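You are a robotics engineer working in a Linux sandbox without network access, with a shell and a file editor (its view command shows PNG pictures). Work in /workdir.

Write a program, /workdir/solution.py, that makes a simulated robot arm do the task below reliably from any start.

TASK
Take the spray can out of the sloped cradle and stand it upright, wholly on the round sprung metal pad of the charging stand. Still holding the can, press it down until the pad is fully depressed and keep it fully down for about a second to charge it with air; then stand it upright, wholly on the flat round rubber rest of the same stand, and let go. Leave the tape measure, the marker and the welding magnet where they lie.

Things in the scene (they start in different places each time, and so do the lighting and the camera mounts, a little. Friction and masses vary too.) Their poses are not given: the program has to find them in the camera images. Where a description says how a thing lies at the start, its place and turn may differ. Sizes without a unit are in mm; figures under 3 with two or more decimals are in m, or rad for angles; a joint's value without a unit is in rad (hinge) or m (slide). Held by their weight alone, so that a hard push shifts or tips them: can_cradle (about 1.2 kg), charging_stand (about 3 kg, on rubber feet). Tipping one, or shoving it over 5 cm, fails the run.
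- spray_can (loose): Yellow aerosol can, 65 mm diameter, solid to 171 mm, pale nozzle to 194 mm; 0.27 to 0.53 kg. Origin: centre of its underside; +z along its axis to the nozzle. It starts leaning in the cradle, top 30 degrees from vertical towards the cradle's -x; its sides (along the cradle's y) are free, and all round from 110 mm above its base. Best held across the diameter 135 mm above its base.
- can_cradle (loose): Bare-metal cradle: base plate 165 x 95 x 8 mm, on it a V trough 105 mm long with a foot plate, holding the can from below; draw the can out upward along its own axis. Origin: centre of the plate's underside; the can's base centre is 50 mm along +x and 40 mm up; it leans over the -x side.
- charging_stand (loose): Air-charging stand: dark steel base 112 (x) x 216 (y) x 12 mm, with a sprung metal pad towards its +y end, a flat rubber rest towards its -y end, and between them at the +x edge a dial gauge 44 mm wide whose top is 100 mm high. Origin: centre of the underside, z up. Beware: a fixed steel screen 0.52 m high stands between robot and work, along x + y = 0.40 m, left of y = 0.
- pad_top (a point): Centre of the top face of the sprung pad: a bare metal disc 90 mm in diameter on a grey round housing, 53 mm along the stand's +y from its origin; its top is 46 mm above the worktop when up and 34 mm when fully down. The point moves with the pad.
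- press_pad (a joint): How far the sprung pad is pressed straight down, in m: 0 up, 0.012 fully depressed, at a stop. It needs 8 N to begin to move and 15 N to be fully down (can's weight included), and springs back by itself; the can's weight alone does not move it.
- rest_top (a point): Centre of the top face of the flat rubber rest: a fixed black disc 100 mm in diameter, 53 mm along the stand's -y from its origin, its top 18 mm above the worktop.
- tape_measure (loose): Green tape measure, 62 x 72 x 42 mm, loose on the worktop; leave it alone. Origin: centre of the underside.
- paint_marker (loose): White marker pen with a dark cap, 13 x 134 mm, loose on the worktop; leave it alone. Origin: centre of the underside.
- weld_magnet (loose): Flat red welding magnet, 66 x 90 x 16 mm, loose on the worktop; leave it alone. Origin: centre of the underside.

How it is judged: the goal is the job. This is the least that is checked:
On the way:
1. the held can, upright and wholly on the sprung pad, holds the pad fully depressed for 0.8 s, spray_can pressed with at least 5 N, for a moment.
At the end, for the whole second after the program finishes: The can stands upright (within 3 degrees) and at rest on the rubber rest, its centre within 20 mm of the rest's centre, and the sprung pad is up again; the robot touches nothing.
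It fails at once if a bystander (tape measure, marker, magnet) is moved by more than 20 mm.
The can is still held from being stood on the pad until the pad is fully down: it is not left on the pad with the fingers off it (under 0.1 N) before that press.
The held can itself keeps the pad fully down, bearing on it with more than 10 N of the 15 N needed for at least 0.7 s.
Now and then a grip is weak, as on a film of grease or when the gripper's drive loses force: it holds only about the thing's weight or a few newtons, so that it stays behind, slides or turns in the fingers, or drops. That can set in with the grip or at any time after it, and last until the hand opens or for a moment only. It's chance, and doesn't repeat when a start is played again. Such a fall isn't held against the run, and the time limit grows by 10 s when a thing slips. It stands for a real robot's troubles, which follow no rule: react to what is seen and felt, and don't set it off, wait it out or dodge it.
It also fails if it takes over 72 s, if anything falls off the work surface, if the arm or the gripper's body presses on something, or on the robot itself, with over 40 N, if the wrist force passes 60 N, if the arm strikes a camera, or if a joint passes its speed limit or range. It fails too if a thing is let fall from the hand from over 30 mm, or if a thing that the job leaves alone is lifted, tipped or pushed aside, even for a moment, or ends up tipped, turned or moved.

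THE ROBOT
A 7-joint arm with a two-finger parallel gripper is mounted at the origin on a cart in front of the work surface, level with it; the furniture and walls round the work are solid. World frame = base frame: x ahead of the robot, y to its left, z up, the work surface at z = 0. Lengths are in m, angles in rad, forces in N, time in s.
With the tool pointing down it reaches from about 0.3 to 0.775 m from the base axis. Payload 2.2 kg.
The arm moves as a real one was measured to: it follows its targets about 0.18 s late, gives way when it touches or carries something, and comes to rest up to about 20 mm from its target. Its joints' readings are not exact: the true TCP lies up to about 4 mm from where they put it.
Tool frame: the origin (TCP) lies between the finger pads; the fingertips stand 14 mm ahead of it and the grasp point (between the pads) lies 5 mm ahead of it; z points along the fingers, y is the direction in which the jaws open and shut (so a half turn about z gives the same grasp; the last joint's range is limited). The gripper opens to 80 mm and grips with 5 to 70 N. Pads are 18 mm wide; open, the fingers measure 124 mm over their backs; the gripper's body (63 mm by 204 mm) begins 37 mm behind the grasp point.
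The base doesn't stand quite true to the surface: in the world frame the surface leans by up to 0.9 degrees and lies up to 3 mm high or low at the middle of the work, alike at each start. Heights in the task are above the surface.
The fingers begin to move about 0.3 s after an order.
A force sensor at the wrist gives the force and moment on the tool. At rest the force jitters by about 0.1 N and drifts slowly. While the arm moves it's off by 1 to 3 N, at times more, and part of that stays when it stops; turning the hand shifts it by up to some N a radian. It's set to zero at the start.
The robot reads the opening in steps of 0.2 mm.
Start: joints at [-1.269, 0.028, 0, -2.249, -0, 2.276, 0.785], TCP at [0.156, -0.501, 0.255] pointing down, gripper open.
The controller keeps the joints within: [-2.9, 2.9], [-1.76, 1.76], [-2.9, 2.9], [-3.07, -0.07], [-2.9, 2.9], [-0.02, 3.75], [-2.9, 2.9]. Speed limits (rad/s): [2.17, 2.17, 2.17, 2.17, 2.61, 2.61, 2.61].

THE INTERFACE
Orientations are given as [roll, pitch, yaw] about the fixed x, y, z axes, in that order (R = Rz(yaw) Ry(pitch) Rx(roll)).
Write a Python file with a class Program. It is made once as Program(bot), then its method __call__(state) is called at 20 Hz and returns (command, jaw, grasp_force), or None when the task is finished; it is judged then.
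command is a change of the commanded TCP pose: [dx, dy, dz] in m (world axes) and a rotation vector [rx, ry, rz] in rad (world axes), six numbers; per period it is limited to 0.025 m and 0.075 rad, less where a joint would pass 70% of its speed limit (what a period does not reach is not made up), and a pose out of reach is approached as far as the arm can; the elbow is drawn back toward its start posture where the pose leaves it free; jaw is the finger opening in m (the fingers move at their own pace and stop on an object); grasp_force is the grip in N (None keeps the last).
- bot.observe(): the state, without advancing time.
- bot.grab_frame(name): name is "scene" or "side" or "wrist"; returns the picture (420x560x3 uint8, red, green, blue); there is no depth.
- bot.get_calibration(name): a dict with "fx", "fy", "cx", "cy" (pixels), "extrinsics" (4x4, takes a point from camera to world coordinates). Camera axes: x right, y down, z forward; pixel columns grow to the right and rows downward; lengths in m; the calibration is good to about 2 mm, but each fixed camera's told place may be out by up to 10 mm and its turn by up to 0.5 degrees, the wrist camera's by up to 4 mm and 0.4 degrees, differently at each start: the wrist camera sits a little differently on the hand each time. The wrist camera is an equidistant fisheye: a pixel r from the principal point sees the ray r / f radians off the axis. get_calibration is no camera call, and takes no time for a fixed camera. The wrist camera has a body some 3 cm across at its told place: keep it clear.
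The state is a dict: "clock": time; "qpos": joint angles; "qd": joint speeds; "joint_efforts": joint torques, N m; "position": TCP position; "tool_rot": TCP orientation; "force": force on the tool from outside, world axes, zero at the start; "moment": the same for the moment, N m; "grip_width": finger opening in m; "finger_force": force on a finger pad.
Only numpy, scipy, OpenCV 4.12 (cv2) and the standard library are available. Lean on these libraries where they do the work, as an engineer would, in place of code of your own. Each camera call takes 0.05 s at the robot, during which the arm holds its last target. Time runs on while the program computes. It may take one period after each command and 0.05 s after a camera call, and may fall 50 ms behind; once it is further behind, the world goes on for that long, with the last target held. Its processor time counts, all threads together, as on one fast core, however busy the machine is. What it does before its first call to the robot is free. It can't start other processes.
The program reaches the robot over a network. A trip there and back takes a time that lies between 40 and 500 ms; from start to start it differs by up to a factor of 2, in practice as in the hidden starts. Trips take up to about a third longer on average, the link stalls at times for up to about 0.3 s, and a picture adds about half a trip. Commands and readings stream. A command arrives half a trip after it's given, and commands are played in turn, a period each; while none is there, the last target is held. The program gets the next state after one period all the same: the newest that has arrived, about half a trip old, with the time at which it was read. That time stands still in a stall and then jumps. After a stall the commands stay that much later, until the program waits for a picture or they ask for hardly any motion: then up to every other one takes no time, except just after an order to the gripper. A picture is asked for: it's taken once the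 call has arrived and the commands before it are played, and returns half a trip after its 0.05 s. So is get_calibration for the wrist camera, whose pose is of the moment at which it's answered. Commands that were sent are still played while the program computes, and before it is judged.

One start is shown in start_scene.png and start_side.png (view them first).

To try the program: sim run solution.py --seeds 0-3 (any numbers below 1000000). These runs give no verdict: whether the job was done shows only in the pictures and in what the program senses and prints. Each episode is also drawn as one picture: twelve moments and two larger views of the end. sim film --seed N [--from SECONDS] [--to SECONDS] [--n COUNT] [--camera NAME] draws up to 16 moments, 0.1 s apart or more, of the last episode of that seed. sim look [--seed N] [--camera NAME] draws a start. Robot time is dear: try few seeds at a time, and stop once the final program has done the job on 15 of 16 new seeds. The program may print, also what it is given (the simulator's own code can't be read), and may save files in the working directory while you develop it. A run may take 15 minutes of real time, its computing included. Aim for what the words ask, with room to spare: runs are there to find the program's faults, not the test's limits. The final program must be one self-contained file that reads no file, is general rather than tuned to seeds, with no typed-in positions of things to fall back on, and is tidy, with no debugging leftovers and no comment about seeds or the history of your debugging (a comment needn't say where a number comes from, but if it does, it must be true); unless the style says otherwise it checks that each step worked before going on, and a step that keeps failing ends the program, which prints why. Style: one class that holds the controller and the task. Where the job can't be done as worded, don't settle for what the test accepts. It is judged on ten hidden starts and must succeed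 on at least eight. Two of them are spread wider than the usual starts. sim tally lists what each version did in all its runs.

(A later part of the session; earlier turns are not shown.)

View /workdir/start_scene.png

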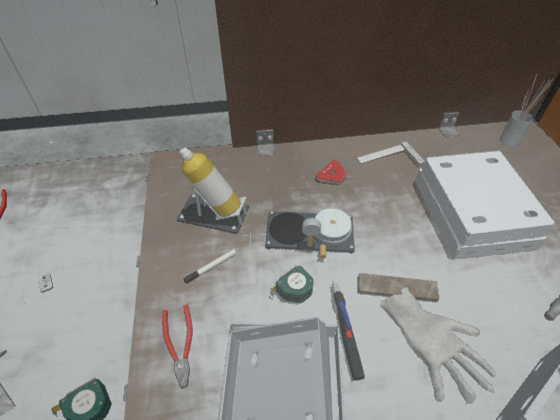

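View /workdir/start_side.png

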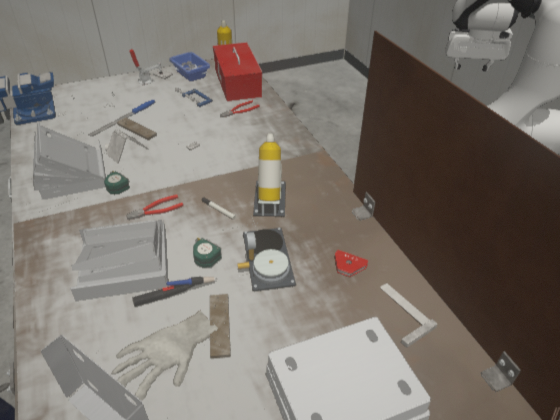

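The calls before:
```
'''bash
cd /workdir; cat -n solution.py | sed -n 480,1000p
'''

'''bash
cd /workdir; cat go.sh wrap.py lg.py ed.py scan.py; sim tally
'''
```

```text
   480	            least = np.minimum(least, np.where(reached, room, -1.0))
   481	        return least.reshape(stages[0].shape[:-2])
   482	
   483	    def plan_grasp(self):
   484	        """The tool's pose in the can's frame that leaves the arm most room, here and at the sites."""
   485	        can = self.things["can"]
   486	        grasps = np.array([self.grasps(*kind) for kind in GRASPS])
   487	        angle, height = np.transpose(GRASPS)
   488	        dislike = .02 * np.maximum(NOZZLE_CLEAR_ANGLE - abs(angle), 0) + .25 * (height > BEST_HEIGHT)
   489	        poses = can @ grasps
   490	        rooms = [self.room(poses, self.backed_off(poses), self.shifted(poses, .06 * can[:3, 2]),
   491	                           self.shifted(poses, .12 * can[:3, 2]))]
   492	        rooms += [self.room(self.seats(site)[0][1] @ grasps) for site in (PAD, REST)]
   493	        here, pad, rest = map(self.tightness, rooms)
   494	        here = here + dislike[:, None] + .5 * TURN_COST * abs(TURNS - self.to_vector(self.wanted)[3])
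   495	
   496	        def then(cost):
   497	            return (cost[:, None] + TURN_COST * abs(TURNS[:, None] - TURNS)).min(axis=2)
   498	
   499	        if self.charged:
   500	            options = {None: here + then(rest)}
   501	        else:
   502	            again = REGRASP_COST + dislike[:, None]
   503	            options = {None: here + then(pad + then(rest)),
   504	                       "pad": here + then(pad) + (again + .5 * pad + then(rest)).min(),
   505	                       "rest": here + then(rest) + (3 * again + then(pad + then(rest))).min()}
   506	        self.change_grasp_on = min(options, key=lambda place: options[place].min())
   507	        best = np.unravel_index(options[self.change_grasp_on].argmin(), here.shape)
   508	        if rooms[0][best] < LEAST_CLEARANCE:
   509	            raise RuntimeError("no grasp of the can keeps the arm clear of the screen and the bench")
   510	        return grasps[best]
   511	
   512	    @staticmethod
   513	    def tightness(room):
   514	        """Cost of a clearance: it rises steeply as the arm comes near to touching."""
   515	        return 1.5 * np.exp(-np.maximum(room, -.1) / .004)
   516	
   517	    def plan_placing(self, site):
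   518	        """The tool pose that stands the held can on a site with most room, and that room."""
   519	        grasp = np.linalg.inv(self.hold)
   520	        turns = self.pose(np.zeros(3), Rotation.from_euler("z", TURNS - self.to_vector(grasp)[3]))
   521	        seats, off_centre = self.seats(site)
   522	        poses = seats[:, None] @ turns @ grasp
   523	        sunk = self.shifted(poses, -PAD_TRAVEL * UP) if site is PAD else poses
   524	        room = self.room(sunk, self.shifted(poses, HOVER * UP))
   525	        turning = abs(TURNS - self.to_vector(self.wanted)[3])
   526	        cost = self.tightness(room) + TURN_COST * turning + .05 * (turning > .07) + off_centre[:, None]
   527	        best = np.unravel_index(cost.argmin(), cost.shape)
   528	        return poses[best], room[best]
   529	
   530	    def plan_path(self, goal):
   531	        """Poses, one per period, along the quickest of many curves that keeps the arm clear.
   532	
   533	        Returns None if there is none, and has later plans avoid that goal.
   534	        """
   535	        ends = self.to_vector(np.array([self.wanted, goal]))
   536	        end_joints = np.array([self.state["qpos"], self.solve(goal[None])[0][0]])
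   537	        end_room = np.minimum(self.clearance(self.frames(end_joints), with_can=True) - .002, .011)
   538	        bends = self.detours(ends, 300)
   539	        dawdle = self.random.choice([0, 0, 1.5, 3], len(bends))
   540	        for round_ in range(16):
   541	            seconds, shortfall = self.rehearse(ends, bends, dawdle, end_room)
   542	            cost = seconds + 800 * shortfall.max(axis=1) + 800 * shortfall.mean(axis=1)
   543	            best = np.argsort(cost + abs(bends[..., :3]).sum(axis=(1, 2)))[:6]
   544	            path = bends[best[:1]], dawdle[best[:1]]
   545	            duration, short = seconds[best[0]], shortfall[best[0]].max()
   546	            if short < .001 + .0002 * round_ and duration < 2.5 + .7 * round_:
   547	                break
   548	            parents = np.append(best, self.random.choice(best, 74, p=[.4, .2, .1, .1, .1, .1]))
   549	            size = np.append(np.zeros(len(best)), np.geomspace(.1, 1, 74))[:, None, None]
   550	            change = self.random.normal(size=(80, 6, 6)) * [.04, .15, .08, .3, .15, .3]
   551	            bends = bends[parents] + size * change
   552	            dawdle = np.maximum(0, dawdle[parents] + 2 * size[:, 0, 0] * self.random.normal(size=80))
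   553	        if short > .009:
   554	            self.avoid.append((end_joints[1], .05))
   555	            return None
   556	        return self.from_vector(self.curves(ends, *path, int(duration / PERIOD))[0][0])
   557	
   558	    def detours(self, ends, count):
   559	        """Random bends that lift the hand, swing it right of the screen, or point it down to turn."""
   560	        draw = self.random.random
   561	        share = np.array([1, 3, 6, 9, 12, 14])[:, None] / 15  # places of the inner control points
   562	        line = ends[0] + share * (ends[1] - ends[0])
   563	        offset = (share - draw((count, 1, 3))) / (.2 + .4 * draw((count, 1, 3)))
   564	        amount = np.exp(-offset ** 4) * np.clip(2 * draw((count, 1, 3)) - .6, 0, 1)
   565	        swing, lift, turn = amount.transpose(2, 0, 1)
   566	        bends = np.zeros((count, len(share), 6))
   567	        bends[..., 0] = turn * (.58 - line[:, 0]) * draw((count, 1))
   568	        bends[..., 1] = swing * np.minimum(-.5 * draw((count, 1)) - line[:, 1], 0)
   569	        bends[..., 2] = lift * .25 * draw((count, 1))
   570	        turned = np.clip(.5 + .7 * offset[..., 2], 0, 1) - share[:, 0]
   571	        bends[..., 3] = turn.max(axis=1, keepdims=True) * turned * (ends[1, 3] - ends[0, 3])
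   572	        bends[..., 5] = -turn * line[:, 5]
   573	        bends[:50] *= np.linspace(0, .6, 50)[:, None, None]
   574	        return bends
   575	
   576	    def curves(self, ends, bends, dawdle, count):
   577	        """Splines between two pose vectors, their inner control points moved by `bends`.
   578	
   579	        Returns `count` points of each, evenly spaced in time, and the time that each takes.
   580	        `dawdle` slows the last stretch, which gives the elbow time to swing.
   581	        """
   582	        def at(u):
   583	            return ends[0] + u[..., None] * (ends[1] - ends[0]) + SPLINE(u)[..., 1:-1] @ bends
   584	
   585	        grid = np.linspace(0, 1, 60)
   586	        speed = .35 if self.hold is None else .25
   587	        times = np.linalg.norm(np.diff(at(grid), axis=1) / [speed, speed / .6, speed, 1.1, 1.1, 1.1],
   588	                               axis=2)
   589	        times = np.hypot(times, .4 * times.mean(axis=1, keepdims=True)) + 1e-9
   590	        times = np.cumsum(times * (1 + dawdle[:, None] * grid[1:] ** 4), axis=1)
   591	        eased = self.ease(count)
   592	        u = np.array([np.interp(eased * row[-1], np.append(0, row), grid) for row in times])
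   593	        return at(u), np.maximum(times[:, -1], 1.2)
   594	
   595	    def rehearse(self, ends, bends, dawdle, end_room):
   596	        """Play curves on the arm model: their durations, and how much too tight each point is."""
   597	        count = 30
   598	        paths, seconds = self.curves(ends, bends, dawdle, count)
   599	        joints = np.tile(self.state["qpos"], (len(bends), 1))
   600	        frames, shortfall = self.frames(joints), []
   601	        for vectors in paths.transpose(1, 0, 2):
   602	            poses, before = self.from_vector(vectors), joints
   603	            for pull in (POSTURE_RATE * seconds[:, None] / count, 0):
   604	                joints = joints + self.joint_step(joints, frames, poses, pull)
   605	                frames = self.frames(joints)
   606	            away = np.linalg.norm((vectors[:, None] - ends) * [1, .6, 1, .1, .1, .1], axis=2)
   607	            needed = np.minimum((end_room + .1 * away[..., None]).min(axis=1), [.02, .03])
   608	            tight = (needed - self.clearance(frames, with_can=True)).max(axis=1)
   609	            fast = abs(joints - before).max(axis=1) * count / seconds - 1.45
   610	            shortfall.append(np.max([tight, .02 * fast, .3 * (.05 - self.slack(joints))], axis=0))
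   611	        return seconds, np.maximum(np.transpose(shortfall), 0)
   612	
   613	    # ------------------------------------------------------------------ arm model
   614	
   615	    def frames(self, joints, offsets=None):
   616	        """Poses of the seven links and the tool for each row of joint readings."""
   617	        joints = joints + (self.joint_offsets(self.fixes) if offsets is None else offsets)
   618	        frames, frame = np.empty((len(joints), 8, 4, 4)), np.eye(4)
   619	        for index, (a, d, twist) in enumerate(LINKS):
   620	            cos, sin, flat = np.cos(joints[:, index]), np.sin(joints[:, index]), 1 - abs(twist)
   621	            link = np.zeros((len(joints), 4, 4))
   622	            link[:, :3, 0] = np.transpose([cos, sin * flat, sin * twist])
   623	            link[:, :3, 1] = np.transpose([-sin, cos * flat, cos * twist])
   624	            link[:, :, 2] = 0, -twist, flat, 0
   625	            link[:, :, 3] = a, -twist * d, flat * d, 1
   626	            frames[:, index] = frame = frame @ link
   627	        frames[:, 7] = frame @ self.flange_to_tool
   628	        return frames
   629	
   630	    @staticmethod
   631	    def joint_offsets(fixes):
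   632	        return JOINT_OFFSETS + np.append(0, fixes["joints"])
   633	
   634	    @staticmethod
   635	    def jacobian(frames):
   636	        axes, levers = frames[:, :7, :3, 2], frames[:, 7:, :3, 3] - frames[:, :7, :3, 3]
   637	        return np.concatenate([np.cross(axes, levers), axes], axis=2).transpose(0, 2, 1)
   638	
   639	    def compliance(self):
   640	        """How far the tool gives, per unit of force and moment on it."""
   641	        jacobian = self.jacobian(self.frames(self.state["qpos"][None]))[0]
   642	        return jacobian / JOINT_STIFFNESS @ jacobian.T
   643	
   644	    def joint_step(self, joints, frames, poses, pull):
   645	        """One step toward the tool poses, with a share `pull` of the pull on the elbow."""
   646	        jacobian = self.jacobian(frames)
   647	        transposed = jacobian.transpose(0, 2, 1)
   648	        posture = (pull * POSTURE_JOINTS * (HOME - joints))[..., None]
   649	        error = self.difference(poses, frames[:, 7])[..., None] - jacobian @ posture
   650	        damped = jacobian @ transposed + 1e-5 * np.eye(6)
   651	        step = (transposed @ np.linalg.solve(damped, error) + posture)[..., 0]
   652	        return step / np.maximum(1, abs(step).max(axis=1, keepdims=True) / .5)
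   653	
   654	    def solve(self, poses, joints=None):
   655	        """Joint angles at which the arm comes to rest for tool poses, and which are reached."""
   656	        rounds = 7
   657	        if joints is None:
   658	            rounds = 18
   659	            joints = np.tile([0, .4, 0, -1.9, 0, 2.3, 0], (len(poses), 1))
   660	            joints[:, 0] = np.arctan2(poses[:, 1, 3], poses[:, 0, 3])
   661	            joints[:, 6] = HOME[6] + joints[:, 0] - self.to_vector(poses)[:, 3]
   662	        for _ in range(rounds):
   663	            step = self.joint_step(joints, self.frames(joints), poses, .8)
   664	            joints = np.clip(joints + step, JOINT_MIN, JOINT_MAX)
   665	        return joints, (abs(step).max(axis=1) < .02) & (self.slack(joints) > .15)
   666	
   667	    @staticmethod
   668	    def slack(joints):
   669	        return np.minimum(joints - JOINT_MIN, JOINT_MAX - joints).min(axis=1)
   670	
   671	    def clearance(self, frames, with_can=False):
   672	        """Distance from the screen and from things on the bench: two columns, a row per posture."""
   673	        link, centres, radii = self.spheres
   674	        posts = [(self.apply(self.things["stand"], top), radius) for top, radius in STAND_POSTS]
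   675	        posts.append((self.cradle, .07))
   676	        if with_can and self.hold is not None:
   677	            skin = np.vstack([self.ring(height * UP, CAN_RADIUS, 12) for height in (0, .04, .08)])
   678	            link = np.append(link, np.full(len(skin), 7))
   679	            centres = np.vstack([centres, self.apply(self.hold, skin)])
   680	            radii = np.append(radii, np.zeros(len(skin)))
   681	        carriers = frames[:, link, :3]
   682	        points = np.einsum("mnij,nj->mni", carriers[..., :3], centres) + carriers[..., 3]
   683	        x, y, z = points.transpose(2, 0, 1)
   684	        screen = self.box_distance(abs(x + y - SCREEN_LINE) / 2 ** .5 - SCREEN_HALF_THICKNESS,
   685	                                   (x - y - SCREEN_LINE) / 2 ** .5 - .003, z - SCREEN_TOP)
   686	        bench = [self.box_distance(np.hypot(x - top[0], y - top[1]) - radius, z - top[2])
   687	                 for top, radius in posts]
   688	        bench.append(z - CLUTTER_TOP * (radii > .02))  # the fingers and the can may go lower
   689	        if with_can and self.hold is None:
   690	            bench += [np.linalg.norm(points - self.apply(self.things["can"], height * UP), axis=2)
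   691	                      - .04 for height in (.04, .08, .12, .16)]
   692	        return np.transpose([(screen - radii).min(axis=1), (np.min(bench, 0) - radii).min(axis=1)])
   693	
   694	    @staticmethod
   695	    def box_distance(*beyond):
   696	        """Signed distance from a solid, given the distances beyond each of its faces."""
   697	        return np.linalg.norm(np.maximum(beyond, 0), axis=0) + np.minimum(np.max(beyond, axis=0), 0)
   698	
   699	    # ------------------------------------------------------------------ vision
   700	
   701	    def look(self, *names):
   702	        """Views: a camera's calibration, with its picture as log brightness and yellowness."""
   703	        views = []
   704	        for name in names:
   705	            picture = cv2.GaussianBlur(self.bot.grab_frame(name).astype(np.float32), (0, 0), .7)
   706	            view = dict(self.bot.get_calibration(name), name=name)
   707	            red, green, blue = cv2.split(picture)
   708	            view["to_camera"] = np.linalg.inv(view["extrinsics"])
   709	            view["layers"] = cv2.merge([np.log(red + green + blue + 30),
   710	                                        3 * (np.minimum(red, green) - blue) / (red + green + 30)])
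   711	            self.state = self.bot.observe()
   712	            if name == "wrist":
   713	                view["joints"] = self.state["qpos"][None]
   714	                view["from_tool"] = view["to_camera"] @ self.frames(view["joints"], 0.0)[0, 7]
   715	            views.append(view)
< truncated lines 237-250 >
...  if view["name"] == "wrist":
   730	            off_axis = np.linalg.norm(local[..., :2], axis=-1, keepdims=True) + 1e-9
   731	            scale = np.arctan2(off_axis, local[..., 2:]) / off_axis
   732	        else:
   733	            scale = 1 / local[..., 2:]
   734	        return local[..., :2] * scale * [view["fx"], view["fy"]] + [view["cx"], view["cy"]]
   735	
   736	    @staticmethod
   737	    def sample(view, pixels):
   738	        return cv2.remap(view["layers"], pixels.astype(np.float32), None, cv2.INTER_LINEAR,
   739	                         borderMode=cv2.BORDER_REPLICATE)
   740	
   741	    def can_guesses(self):
   742	        """Can poses through pairs of yellow spots that both fixed cameras see."""
   743	        rays = []
   744	        for view in self.views[:2]:
   745	            mask = (view["layers"][..., YELLOW] > .37).astype(np.uint8)
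   746	            _, _, stats, centres = cv2.connectedComponentsWithStats(mask)
   747	            areas = stats[1:, cv2.CC_STAT_AREA]
   748	            pixels = centres[[1 + i for i in np.argsort(-areas)[:6] if areas[i] > 40]]
   749	            flat = (pixels - [view["cx"], view["cy"]]) / [view["fx"], view["fy"]]
   750	            camera = np.asarray(view["extrinsics"])
   751	            rays.append([(camera[:3, 3], camera[:3, :3] @ [*spot, 1]) for spot in flat])
   752	        spots = []
   753	        for (eye_a, ray_a), (eye_b, ray_b) in product(*rays):
   754	            depth = np.linalg.lstsq(np.transpose([ray_a, -ray_b]), eye_b - eye_a, rcond=None)[0]
   755	            a, b = eye_a + depth[0] * ray_a, eye_b + depth[1] * ray_b
   756	            if np.linalg.norm(a - b) < .04 and np.linalg.norm(a) < 1.0:
   757	                spots.append((a + b) / 2)
   758	        return [self.along(low - .2 * (high - low), high - low) for low, high in
   759	                permutations(spots, 2)
   760	                if .08 < np.linalg.norm(high - low) < .16 and high[2] > low[2] - .03]
   761	
   762	    def stand_guesses(self):
   763	        """Stand poses at which a fixed camera's plan view has a dark disc beside a bright one."""
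   764	        cell, guesses = .003, []
   765	        x, y = np.meshgrid(np.arange(.15, .9, cell), np.arange(-.25, .75, cell))
   766	        reach = np.hypot(*np.meshgrid(*[np.arange(-20, 21) * cell] * 2))
   767	        outward = np.gradient(reach, cell)[::-1]
   768	        yaws = np.radians(np.arange(0, 360, 4))
   769	        for view in self.views[:2]:
   770	            votes = []
   771	            for site, radius, sign in ((REST, REST_RADIUS, 1), (PAD, PAD_RADIUS, -1)):
   772	                ground = np.dstack([x, y, np.full_like(x, site[2])])
   773	                plan = self.sample(view, self.project(view, ground))[..., BRIGHT]
   774	                slope = np.array(np.gradient(plan)[::-1])
   775	                slope /= np.linalg.norm(slope, axis=0) + .04
   776	                rim = np.exp(-((reach - radius) / cell) ** 2)
   777	                votes.append(sign * sum(cv2.filter2D(part, -1, rim * direction / rim.sum())
   778	                                        for part, direction in zip(slope, outward)))
   779	            rest, pad = votes[0], cv2.dilate(votes[1], np.ones((3, 3)))
   780	            peaks = np.argwhere((rest == cv2.dilate(rest, np.ones((9, 9)))) & (rest > .15))
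   781	            toward = np.transpose([np.cos(yaws), -np.sin(yaws)]) * (PAD[1] - REST[1]) / cell
   782	            cells = np.clip(np.rint(peaks[:, None] + toward).astype(int), 0, np.array(x.shape) - 1)
   783	            score = rest[tuple(peaks.T)][:, None] + pad[cells[..., 0], cells[..., 1]]
   784	            for index in np.argsort(-score.max(axis=1))[:2]:
   785	                turn, at = Rotation.from_euler("z", yaws[score[index].argmax()]), tuple(peaks[index])
   786	                guesses.append(self.pose([x[at], y[at], REST[2]] - turn.apply(REST), turn))
   787	        return guesses
   788	
   789	    def outline(self, thing, view):
   790	        """Visible edges of a thing in its own frame: points, tangents, layer and contrast sign.
   791	
   792	        Tangents run anticlockwise, as the camera sees it, round the patch that the edge bounds.
   793	        The sign tells whether the layer is higher in that patch than outside it.
   794	        """
   795	        pose = self.things[thing]
   796	        eye = self.apply(np.linalg.inv(pose), np.asarray(view["extrinsics"])[:3, 3])
   797	        edges = []
   798	        if thing == "stand":
   799	            for centre, radius, count, layer, sign in ((REST, REST_RADIUS, 48, BRIGHT, -1),
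   800	                                                       (PAD, PAD_RADIUS, 48, BRIGHT, 1),
   801	                                                       (PAD, .006, 12, YELLOW, 1)):
   802	                points = self.ring(centre, radius, count)
   803	                edges.append((points, np.cross(UP, points - centre), layer, sign))
   804	            corners = STAND_CORNER * [(1, 1, 1), (-1, 1, 1), (-1, -1, 1), (1, -1, 1)]
   805	            for a, b in zip(corners, np.roll(corners, -1, axis=0)):
   806	                if np.cross(b - a, UP) @ (eye - a) < 0:
   807	                    edges.append((np.linspace(a, b, 14)[1:-1], np.tile(b - a, (12, 1)), BRIGHT, -1))
   808	        else:
   809	            for height, sense in ((CAN_FOOT, 1), (CAN_LABEL[0], -1), (CAN_LABEL[1], 1)):
   810	                points = self.ring(height * UP, CAN_RADIUS, 40)
   811	                sight = (eye - points) / np.linalg.norm(eye - points, axis=1, keepdims=True)
   812	                points = points[(sight * points)[:, :2].sum(axis=1) > .15 * CAN_RADIUS]
   813	                edges.append((points, sense * np.cross(UP, points), YELLOW, 1))
   814	            profile = [(CAN_FOOT, CAN_RADIUS), *CAN_SHOULDER]
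   815	            skin = np.vstack([self.ring(height * UP, radius, 72) for height, radius in profile])
   816	            ahead = self.apply(np.linalg.inv(self.along(eye, .12 * UP - eye)), skin)
   817	            flat = (ahead[:, :2] / np.maximum(ahead[:, 2:], .001)).astype(np.float32)
   818	            hull = skin[cv2.convexHull(flat, clockwise=True, returnPoints=False)[:, 0]]
   819	            sides = np.roll(hull, -1, axis=0) - hull
   820	            lengths = np.append(0, np.cumsum(np.linalg.norm(sides, axis=1)))
   821	            where = np.interp(np.arange(0, lengths[-1], .004), lengths, np.arange(len(lengths)))
   822	            side = where.astype(int)
   823	            points = hull[side] + (where - side)[:, None] * sides[side]
   824	            height = points[:, 2]
   825	            yellow = (((height > CAN_FOOT + .002) & (height < CAN_LABEL[0] - .002))
   826	                      | ((height > CAN_LABEL[1] + .002) & (height < CAN_SHOULDER[-1][0] - .002)))
   827	            edges.append((points[yellow], sides[side][yellow], YELLOW, 1))
   828	        points, tangents, layers, signs = zip(*edges)
   829	        counts, tangents = [len(part) for part in points], np.vstack(tangents)
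   830	        return (np.vstack(points), tangents / np.linalg.norm(tangents, axis=1, keepdims=True),
   831	                np.repeat(layers, counts), np.repeat(signs, counts))
   832	
   833	    def match(self, thing, view, reach):
   834	        """Find a thing's outline up to `reach` from where it is expected.
   835	
   836	        Returns the matched model points, their pixels, their edge normals (scaled to weigh pixel
   837	        errors), and the share of the outline that was matched.
   838	        """
   839	        points, tangents, layers, signs = self.outline(thing, view)
   840	        pose = self.things[thing]
   841	        pixels = self.project(view, self.apply(pose, points))
   842	        run = self.project(view, self.apply(pose, points + 1e-4 * tangents)) - pixels
   843	        normals = run[:, ::-1] * [-1, 1] / (np.linalg.norm(run, axis=1, keepdims=True) + 1e-12)
   844	        rows = np.arange(len(points))
   845	        if not len(points):
   846	            return points, pixels, normals, 0.0
   847	        distance = np.linalg.norm(self.apply(view["to_camera"] @ pose, points), axis=1).mean()
   848	        pixel_size = distance / view["fx"]
   849	
   850	        def contrast(at, width):
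   851	            across = width * normals[:, None]
   852	            step = self.sample(view, at - across) - self.sample(view, at + across)
   853	            return signs[:, None] * step[rows, :, layers]
   854	
   855	        if reach:
   856	            span = np.linspace(-1, 1, 21) * reach / pixel_size
   857	            shifts = np.array(list(product(span, span)))
   858	            score = np.clip(contrast(pixels[:, None] + shifts, max(1, span[1] - span[0])), -.1, .3)
   859	            pixels = pixels + shifts[score.sum(axis=0).argmax()]
   860	        offsets = np.linspace(-1, 1, 25) * max(2.5, .003 / pixel_size)
   861	        strength = contrast(pixels[:, None] + offsets[:, None] * normals[:, None], 1)
   862	        peak = strength.argmax(axis=1)
   863	        good = (strength[rows, peak] > .1) & (peak > 0) & (peak < len(offsets) - 1)
   864	        found = pixels + offsets[peak, None] * normals
   865	        weight = pixel_size / (.001 + .5 * pixel_size)
   866	        return points[good], found[good], weight * normals[good], good.mean()
   867	
   868	    def fit(self, things, cameras=False, reaches=(.025, .008, 0)):
   869	        """Fit things, and optionally the cameras' errors, to the views. Returns the share matched."""
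   870	        names = list(CALIBRATION_ERROR) if cameras else []
   871	        scale = np.repeat([(.05, .3)] * len(things) + [CALIBRATION_ERROR[n] for n in names], 3, 1)
   872	
   873	        def unpack(values):
   874	            rows = values.reshape(-1, 6) * scale
   875	            return ({t: self.moved(self.things[t], row) for t, row in zip(things, rows)},
   876	                    {**self.fixes, **dict(zip(names, rows[len(things):]))})
   877	
   878	        def residuals(values):
   879	            poses, fixes = unpack(values)
   880	            parts = [values]
   881	            to_camera = {id(view): self.to_camera(view, fixes) for view in self.views}
   882	            for thing, view, (points, pixels, normals, _) in matches:
   883	                seen = self.project(view, self.apply(poses[thing], points), to_camera[id(view)])
   884	                parts.append(np.arctan(((seen - pixels) * normals).sum(axis=1)))
   885	            if "stand" in poses:  # it stands on the nearly level worktop
   886	                parts.append(poses["stand"][2, [0, 1, 3]] / [.005, .005, .003])
   887	            return np.concatenate(parts)
   888	
   889	        for reach in reaches:
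   890	            matches = [(t, view, self.match(t, view, reach)) for t in things for view in self.views]
   891	            start = np.array([np.zeros(6)] * len(things) + [self.fixes[n] for n in names])
   892	            best = least_squares(residuals, (start / scale).ravel(), max_nfev=6, ftol=.01).x
   893	            poses, self.fixes = unpack(best)
   894	            if "can" in poses:  # its turn about its own axis cannot be seen
   895	                poses["can"] = self.along(poses["can"][:3, 3], poses["can"][:3, 2])
   896	            self.things.update(poses)
   897	        return np.mean([match[3] for _, _, match in matches])
   898	
   899	    def search(self, thing, guesses):
   900	        """Keep the guess at a thing's pose that fits best. Returns whether it is convincing."""
   901	        best, best_share = self.things.get(thing), .3
   902	        found = False
   903	        for guess in guesses[:5]:
   904	            self.things[thing] = guess
   905	            share = self.fit([thing], reaches=(.025, .012, .008))
   906	            if share > best_share:
   907	                best, best_share, found = self.things[thing], share, True
   908	            if share > .7:
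   909	                break
   910	        self.things[thing] = best
   911	        return found
   912	
   913	    # ------------------------------------------------------------------ geometry
   914	
   915	    @staticmethod
   916	    def pose(position, rotation):
   917	        matrix = rotation.as_matrix()
   918	        pose = np.zeros(matrix.shape[:-2] + (4, 4))
   919	        pose[..., :3, :3], pose[..., :3, 3], pose[..., 3, 3] = matrix, position, 1
   920	        return pose
   921	
   922	    def along(self, position, axis):
   923	        """The least turned pose whose z is along an axis."""
   924	        return self.pose(position, Rotation.align_vectors(axis, UP)[0])
   925	
   926	    @staticmethod
   927	    def apply(pose, points):
   928	        return np.asarray(points) @ pose[:3, :3].T + pose[:3, 3]
   929	
   930	    @staticmethod
   931	    def shifted(poses, offset):
   932	        poses = poses.copy()
   933	        poses[..., :3, 3] += offset
   934	        return poses
   935	
   936	    def moved(self, pose, change):
   937	        """A pose after a shift and a turn (a rotation vector), both in world axes."""
   938	        pose = self.shifted(pose, change[:3])
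   939	        pose[:3, :3] = cv2.Rodrigues(change[3:])[0] @ pose[:3, :3]
   940	        return pose
   941	
   942	    @staticmethod
   943	    def difference(goal, pose):
   944	        """The change that moves a pose onto a goal."""
   945	        turn = Rotation.from_matrix(goal[..., :3, :3] @ pose[..., :3, :3].swapaxes(-1, -2))
   946	        return np.concatenate([goal[..., :3, 3] - pose[..., :3, 3], turn.as_rotvec()], axis=-1)
   947	
   948	    @staticmethod
   949	    def to_vector(poses):
   950	        """Tool poses as radius, bearing, z, yaw, roll, tilt, with a yaw that the arm can take."""
   951	        angles = Rotation.from_matrix(poses[..., :3, :3] * [1, -1, -1]).as_euler("ZXY")
   952	        angles[..., 0] = (angles[..., 0] + 2.2) % (2 * np.pi) - 2.2
   953	        x, y, z = poses[..., :3, 3].T
   954	        return np.transpose([np.hypot(x, y), np.arctan2(y, x), z, *angles.T])
   955	
   956	    def from_vector(self, vectors):
   957	        radius, bearing, z = vectors[:, :3].T
   958	        position = np.transpose([radius * np.cos(bearing), radius * np.sin(bearing), z])
   959	        return self.pose(position, Rotation.from_euler("ZXY", vectors[:, 3:])) * [1, -1, -1, 1]
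   960	
   961	    @staticmethod
   962	    def ring(centre, radius, count):
   963	        angles = np.linspace(0, 2 * np.pi, count, endpoint=False)
   964	        return centre + radius * np.transpose([np.cos(angles), np.sin(angles), 0 * angles])
   965	
   966	    @staticmethod
   967	    def ease(count):
   968	        """Fractions of a move, rising to 1 with a smooth start and stop."""
   969	        u = (np.arange(count) + .5) / count
   970	        speed = np.sin(np.pi / 2 * np.minimum(1, np.minimum(u, 1 - u) / .3))
   971	        return np.cumsum(speed) / speed.sum()
```

```text
cd /workdir; cat solution.py wrap.py > logged.py; sim run logged.py --seeds $1 | tee -a runs.txt

import pickle,time,os
Base=Program
np.set_printoptions(precision=1,suppress=True,linewidth=200)
class Program(Base):
    def __init__(s,bot):
        Base.__init__(s,bot);s.name='/workdir/data/r_%d.pkl'%(time.time()*1e6%1e10);s.f=open(s.name,'wb');print(s.name);s.ph='';s.n=0
    def __call__(s,st):
        o=Base.__call__(s,st);pickle.dump(('st',s.ph,st,s.wanted,s.commanded,s.jaw,s.hold),s.f);s.f.flush();return o
    def say(s,*a):print('%.1f'%s.state['clock'],*a)
    def look(s,*names):
        b=s.bot;ims=[]
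        class B:
            def grab_frame(_,n):ims.append(b.grab_frame(n));return ims[-1]
            get_calibration=staticmethod(b.get_calibration);observe=staticmethod(b.observe)
        s.bot=B();v=Base.look(s,*names);s.bot=b
        for x,i in zip(v,ims):x['im']=i
        return v
    def fit(s,*a,**k):
        r=Base.fit(s,*a,**k);s.share=max(s.share,r);return r
    def search(s,t,g):
        s.share=0;r=Base.search(s,t,g)
        pickle.dump(('views',s.state['clock'],[{k:x for k,x in v.items() if k!='layers'} for v in s.views],dict(s.things),dict(s.fixes)),s.f)
        if s.cradle is not None:
            c=np.linalg.inv(s.things['stand'])@s.things['can'];d=np.linalg.inv(g[0])@s.things['can']
            s.say('see',r,'%.2f'%s.share,'on stand',c[:3,3]*1000,np.degrees(c[:2,2]),'vs expected: top',(s.apply(d,.14*UP)-.14*UP)*1000,np.degrees(d[:2,2]))
        return r
    def plan_grasp(s,*a):
        g=Base.plan_grasp(s,*a);st=s.things['stand'];s.say('plan share %.2f can'%s.share,s.things['can'][:3,3]*1000,'lean %.1f'%np.degrees(np.arccos(s.things['can'][2,2])),'pad',s.apply(st,PAD)*1000,'rest',s.apply(st,REST)*1000,'grasp',np.degrees(s.to_vector(g)[3:]),round(s.apply(g,GRASP_DEPTH*UP)[2],3),s.change_grasp_on);return g
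def deco(n):
    def f(s,*a,**k):
        s.ph=n;r=yield from getattr(Base,n)(s,*a,**k);e=s.difference(s.wanted,s.tool())
        if n=='bear' or r is False or (n=='wait_for_fingers' and s.jaw==0):
            s.say(n,r,'err',e[:3]*1000,np.degrees(e[3:]),'clr',s.clearance(s.frames(s.state['qpos'][None]))[0]*1000,'w %.1f ff %.0f'%(s.state['grip_width']*1000,s.state['finger_force']),"F%d above lowest %.1f"%(a[0],1000*(s.tool()[2,3]-a[2])) if n=='bear' else '')
        return r
    setattr(Program,n,f)
for n in('bear','settle','slide','travel','wait_for_fingers'):deco(n)
import pickle,sys,numpy as np,solution as S
from grav import grav
np.set_printoptions(precision=2,suppress=True,linewidth=250)
def load(f):
    o=[];f=open(f if '/' in f else 'data/r_%s.pkl'%f,'rb')
    try:
        while 1:o.append(pickle.load(f))
    except Exception:return o
if __name__=='__main__':
  L=load(sys.argv[1]);a,b,k=map(float,sys.argv[2:5]);P=S.Program(None);P.things['stand']=np.eye(4);P.cradle=np.zeros(3)
  for _,ph,st,w,c,j,h in [l for l in L if l[0]=='st' and a<=l[2]['clock']<=b][::int(k)]:
    P.state=st;T=P.tool();e=P.difference(T,w);d=P.difference(c,T);q=st['qpos']
    if len(sys.argv)>5:print('%.2f'%st['clock'],ph[:4],(T[:3,3]*1000).round(1),'e',(e[:3]*1000).round(1),np.degrees(e[3:]).round(1),'cmd',(d[:3]*1000).round(1),np.degrees(d[3:]).round(1),'F',st['force'].round(1),'M',st['moment'],'%.1f %.1f'%(st['grip_width']*1000,st['finger_force']))
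    else:print('%.2f'%st['clock'],ph[:4],P.to_vector(w),'q',q,'e',(e[:3]*1000).round(),'c%.0f'%(1000*P.clearance(P.frames(q[None]))[0,0]),(st['joint_efforts']-grav(q))[:4].round(1))
def edit(*pairs,f='/workdir/solution.py'):
    s=open(f).read()
    for a,b in pairs:
        assert s.count(a)==1,(s.count(a),a)
        s=s.replace(a,b)
    open(f,'w').write(s)
def between(a,b,new,f='/workdir/solution.py'):
    s=open(f).read();i=s.index(a);j=s.index(b,i);open(f,'w').write(s[:i]+new+s[j:])
from lg import *
import glob,os
for f in sorted(glob.glob('data/r_*.pkl'),key=os.path.getmtime)[-int(sys.argv[1]):]:
    L=[l for l in load(f) if l[0]=='st'];H=[l[2] for l in L if l[6] is not None]
    o=['%.2f:%.1f/%.0f'%(s['clock'],s['grip_width']*1000,s['finger_force']) for s in H if abs(s['finger_force']-70)>1.5 or abs(s['grip_width']-.0641)>.00035]
    P=S.Program(None);c=[]
    for l in L:
        s=l[2];r=s['joint_efforts']-grav(s['qpos'])
        if l[1]!='bear' and r[3]<-1.3 and r[1]>1 and l[6] is None:c.append(round(s['clock'],1))
    print(f,len(o),*o[:14],'| arm contact',c[:6])
versions 1-1: 3 runs
version 2, probe2.py: 2 runs, on seeds 0-1; peak wrist force 1 N, highest fall 0 mm, largest shift of a thing to be left alone 0 mm
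version 3, probe3.py: 1 runs, on seeds 1; peak wrist force 1 N, highest fall 0 mm, largest shift of a thing to be left alone 0 mm
version 4, probe3.py: 1 runs, on seeds 0; peak wrist force 1 N, highest fall 0 mm, largest shift of a thing to be left alone 0 mm
version 5, probe3.py: 1 runs, on seeds 1; peak wrist force 1 N, highest fall 0 mm, largest shift of a thing to be left alone 0 mm
version 6, probe3.py: 1 runs, on seeds 15; peak wrist force 2 N, highest fall 0 mm, largest shift of a thing to be left alone 0 mm
version 7, probe4.py: 1 runs, on seeds 1; peak wrist force 1 N, highest fall 0 mm, largest shift of a thing to be left alone 0 mm
version 8, probe5.py: 1 runs, on seeds 2; peak wrist force 0 N, highest fall 0 mm, largest shift of a thing to be left alone 0 mm
version 9, probe5.py: 1 runs, on seeds 2; peak wrist force 2 N, highest fall 0 mm, largest shift of a thing to be left alone 0 mm
version 10, logged.py: 2 runs, on seeds 0-1; peak wrist force 21 N, highest fall 0 mm, largest shift of a thing to be left alone 2 mm
version 11, logged.py: 4 runs, on seeds 0-3; peak wrist force 21 N, highest fall 0 mm, largest shift of a thing to be left alone 0 mm
version 12, logged.py: 7 runs, on seeds 2,4-9; peak wrist force 23 N, highest fall 0 mm, largest shift of a thing to be left alone 4 mm
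version 13, logged.py: 8 runs, on seeds 10-17; peak wrist force 23 N, highest fall 0 mm, largest shift of a thing to be left alone 312 mm
The program as it stands hasn't run.
```

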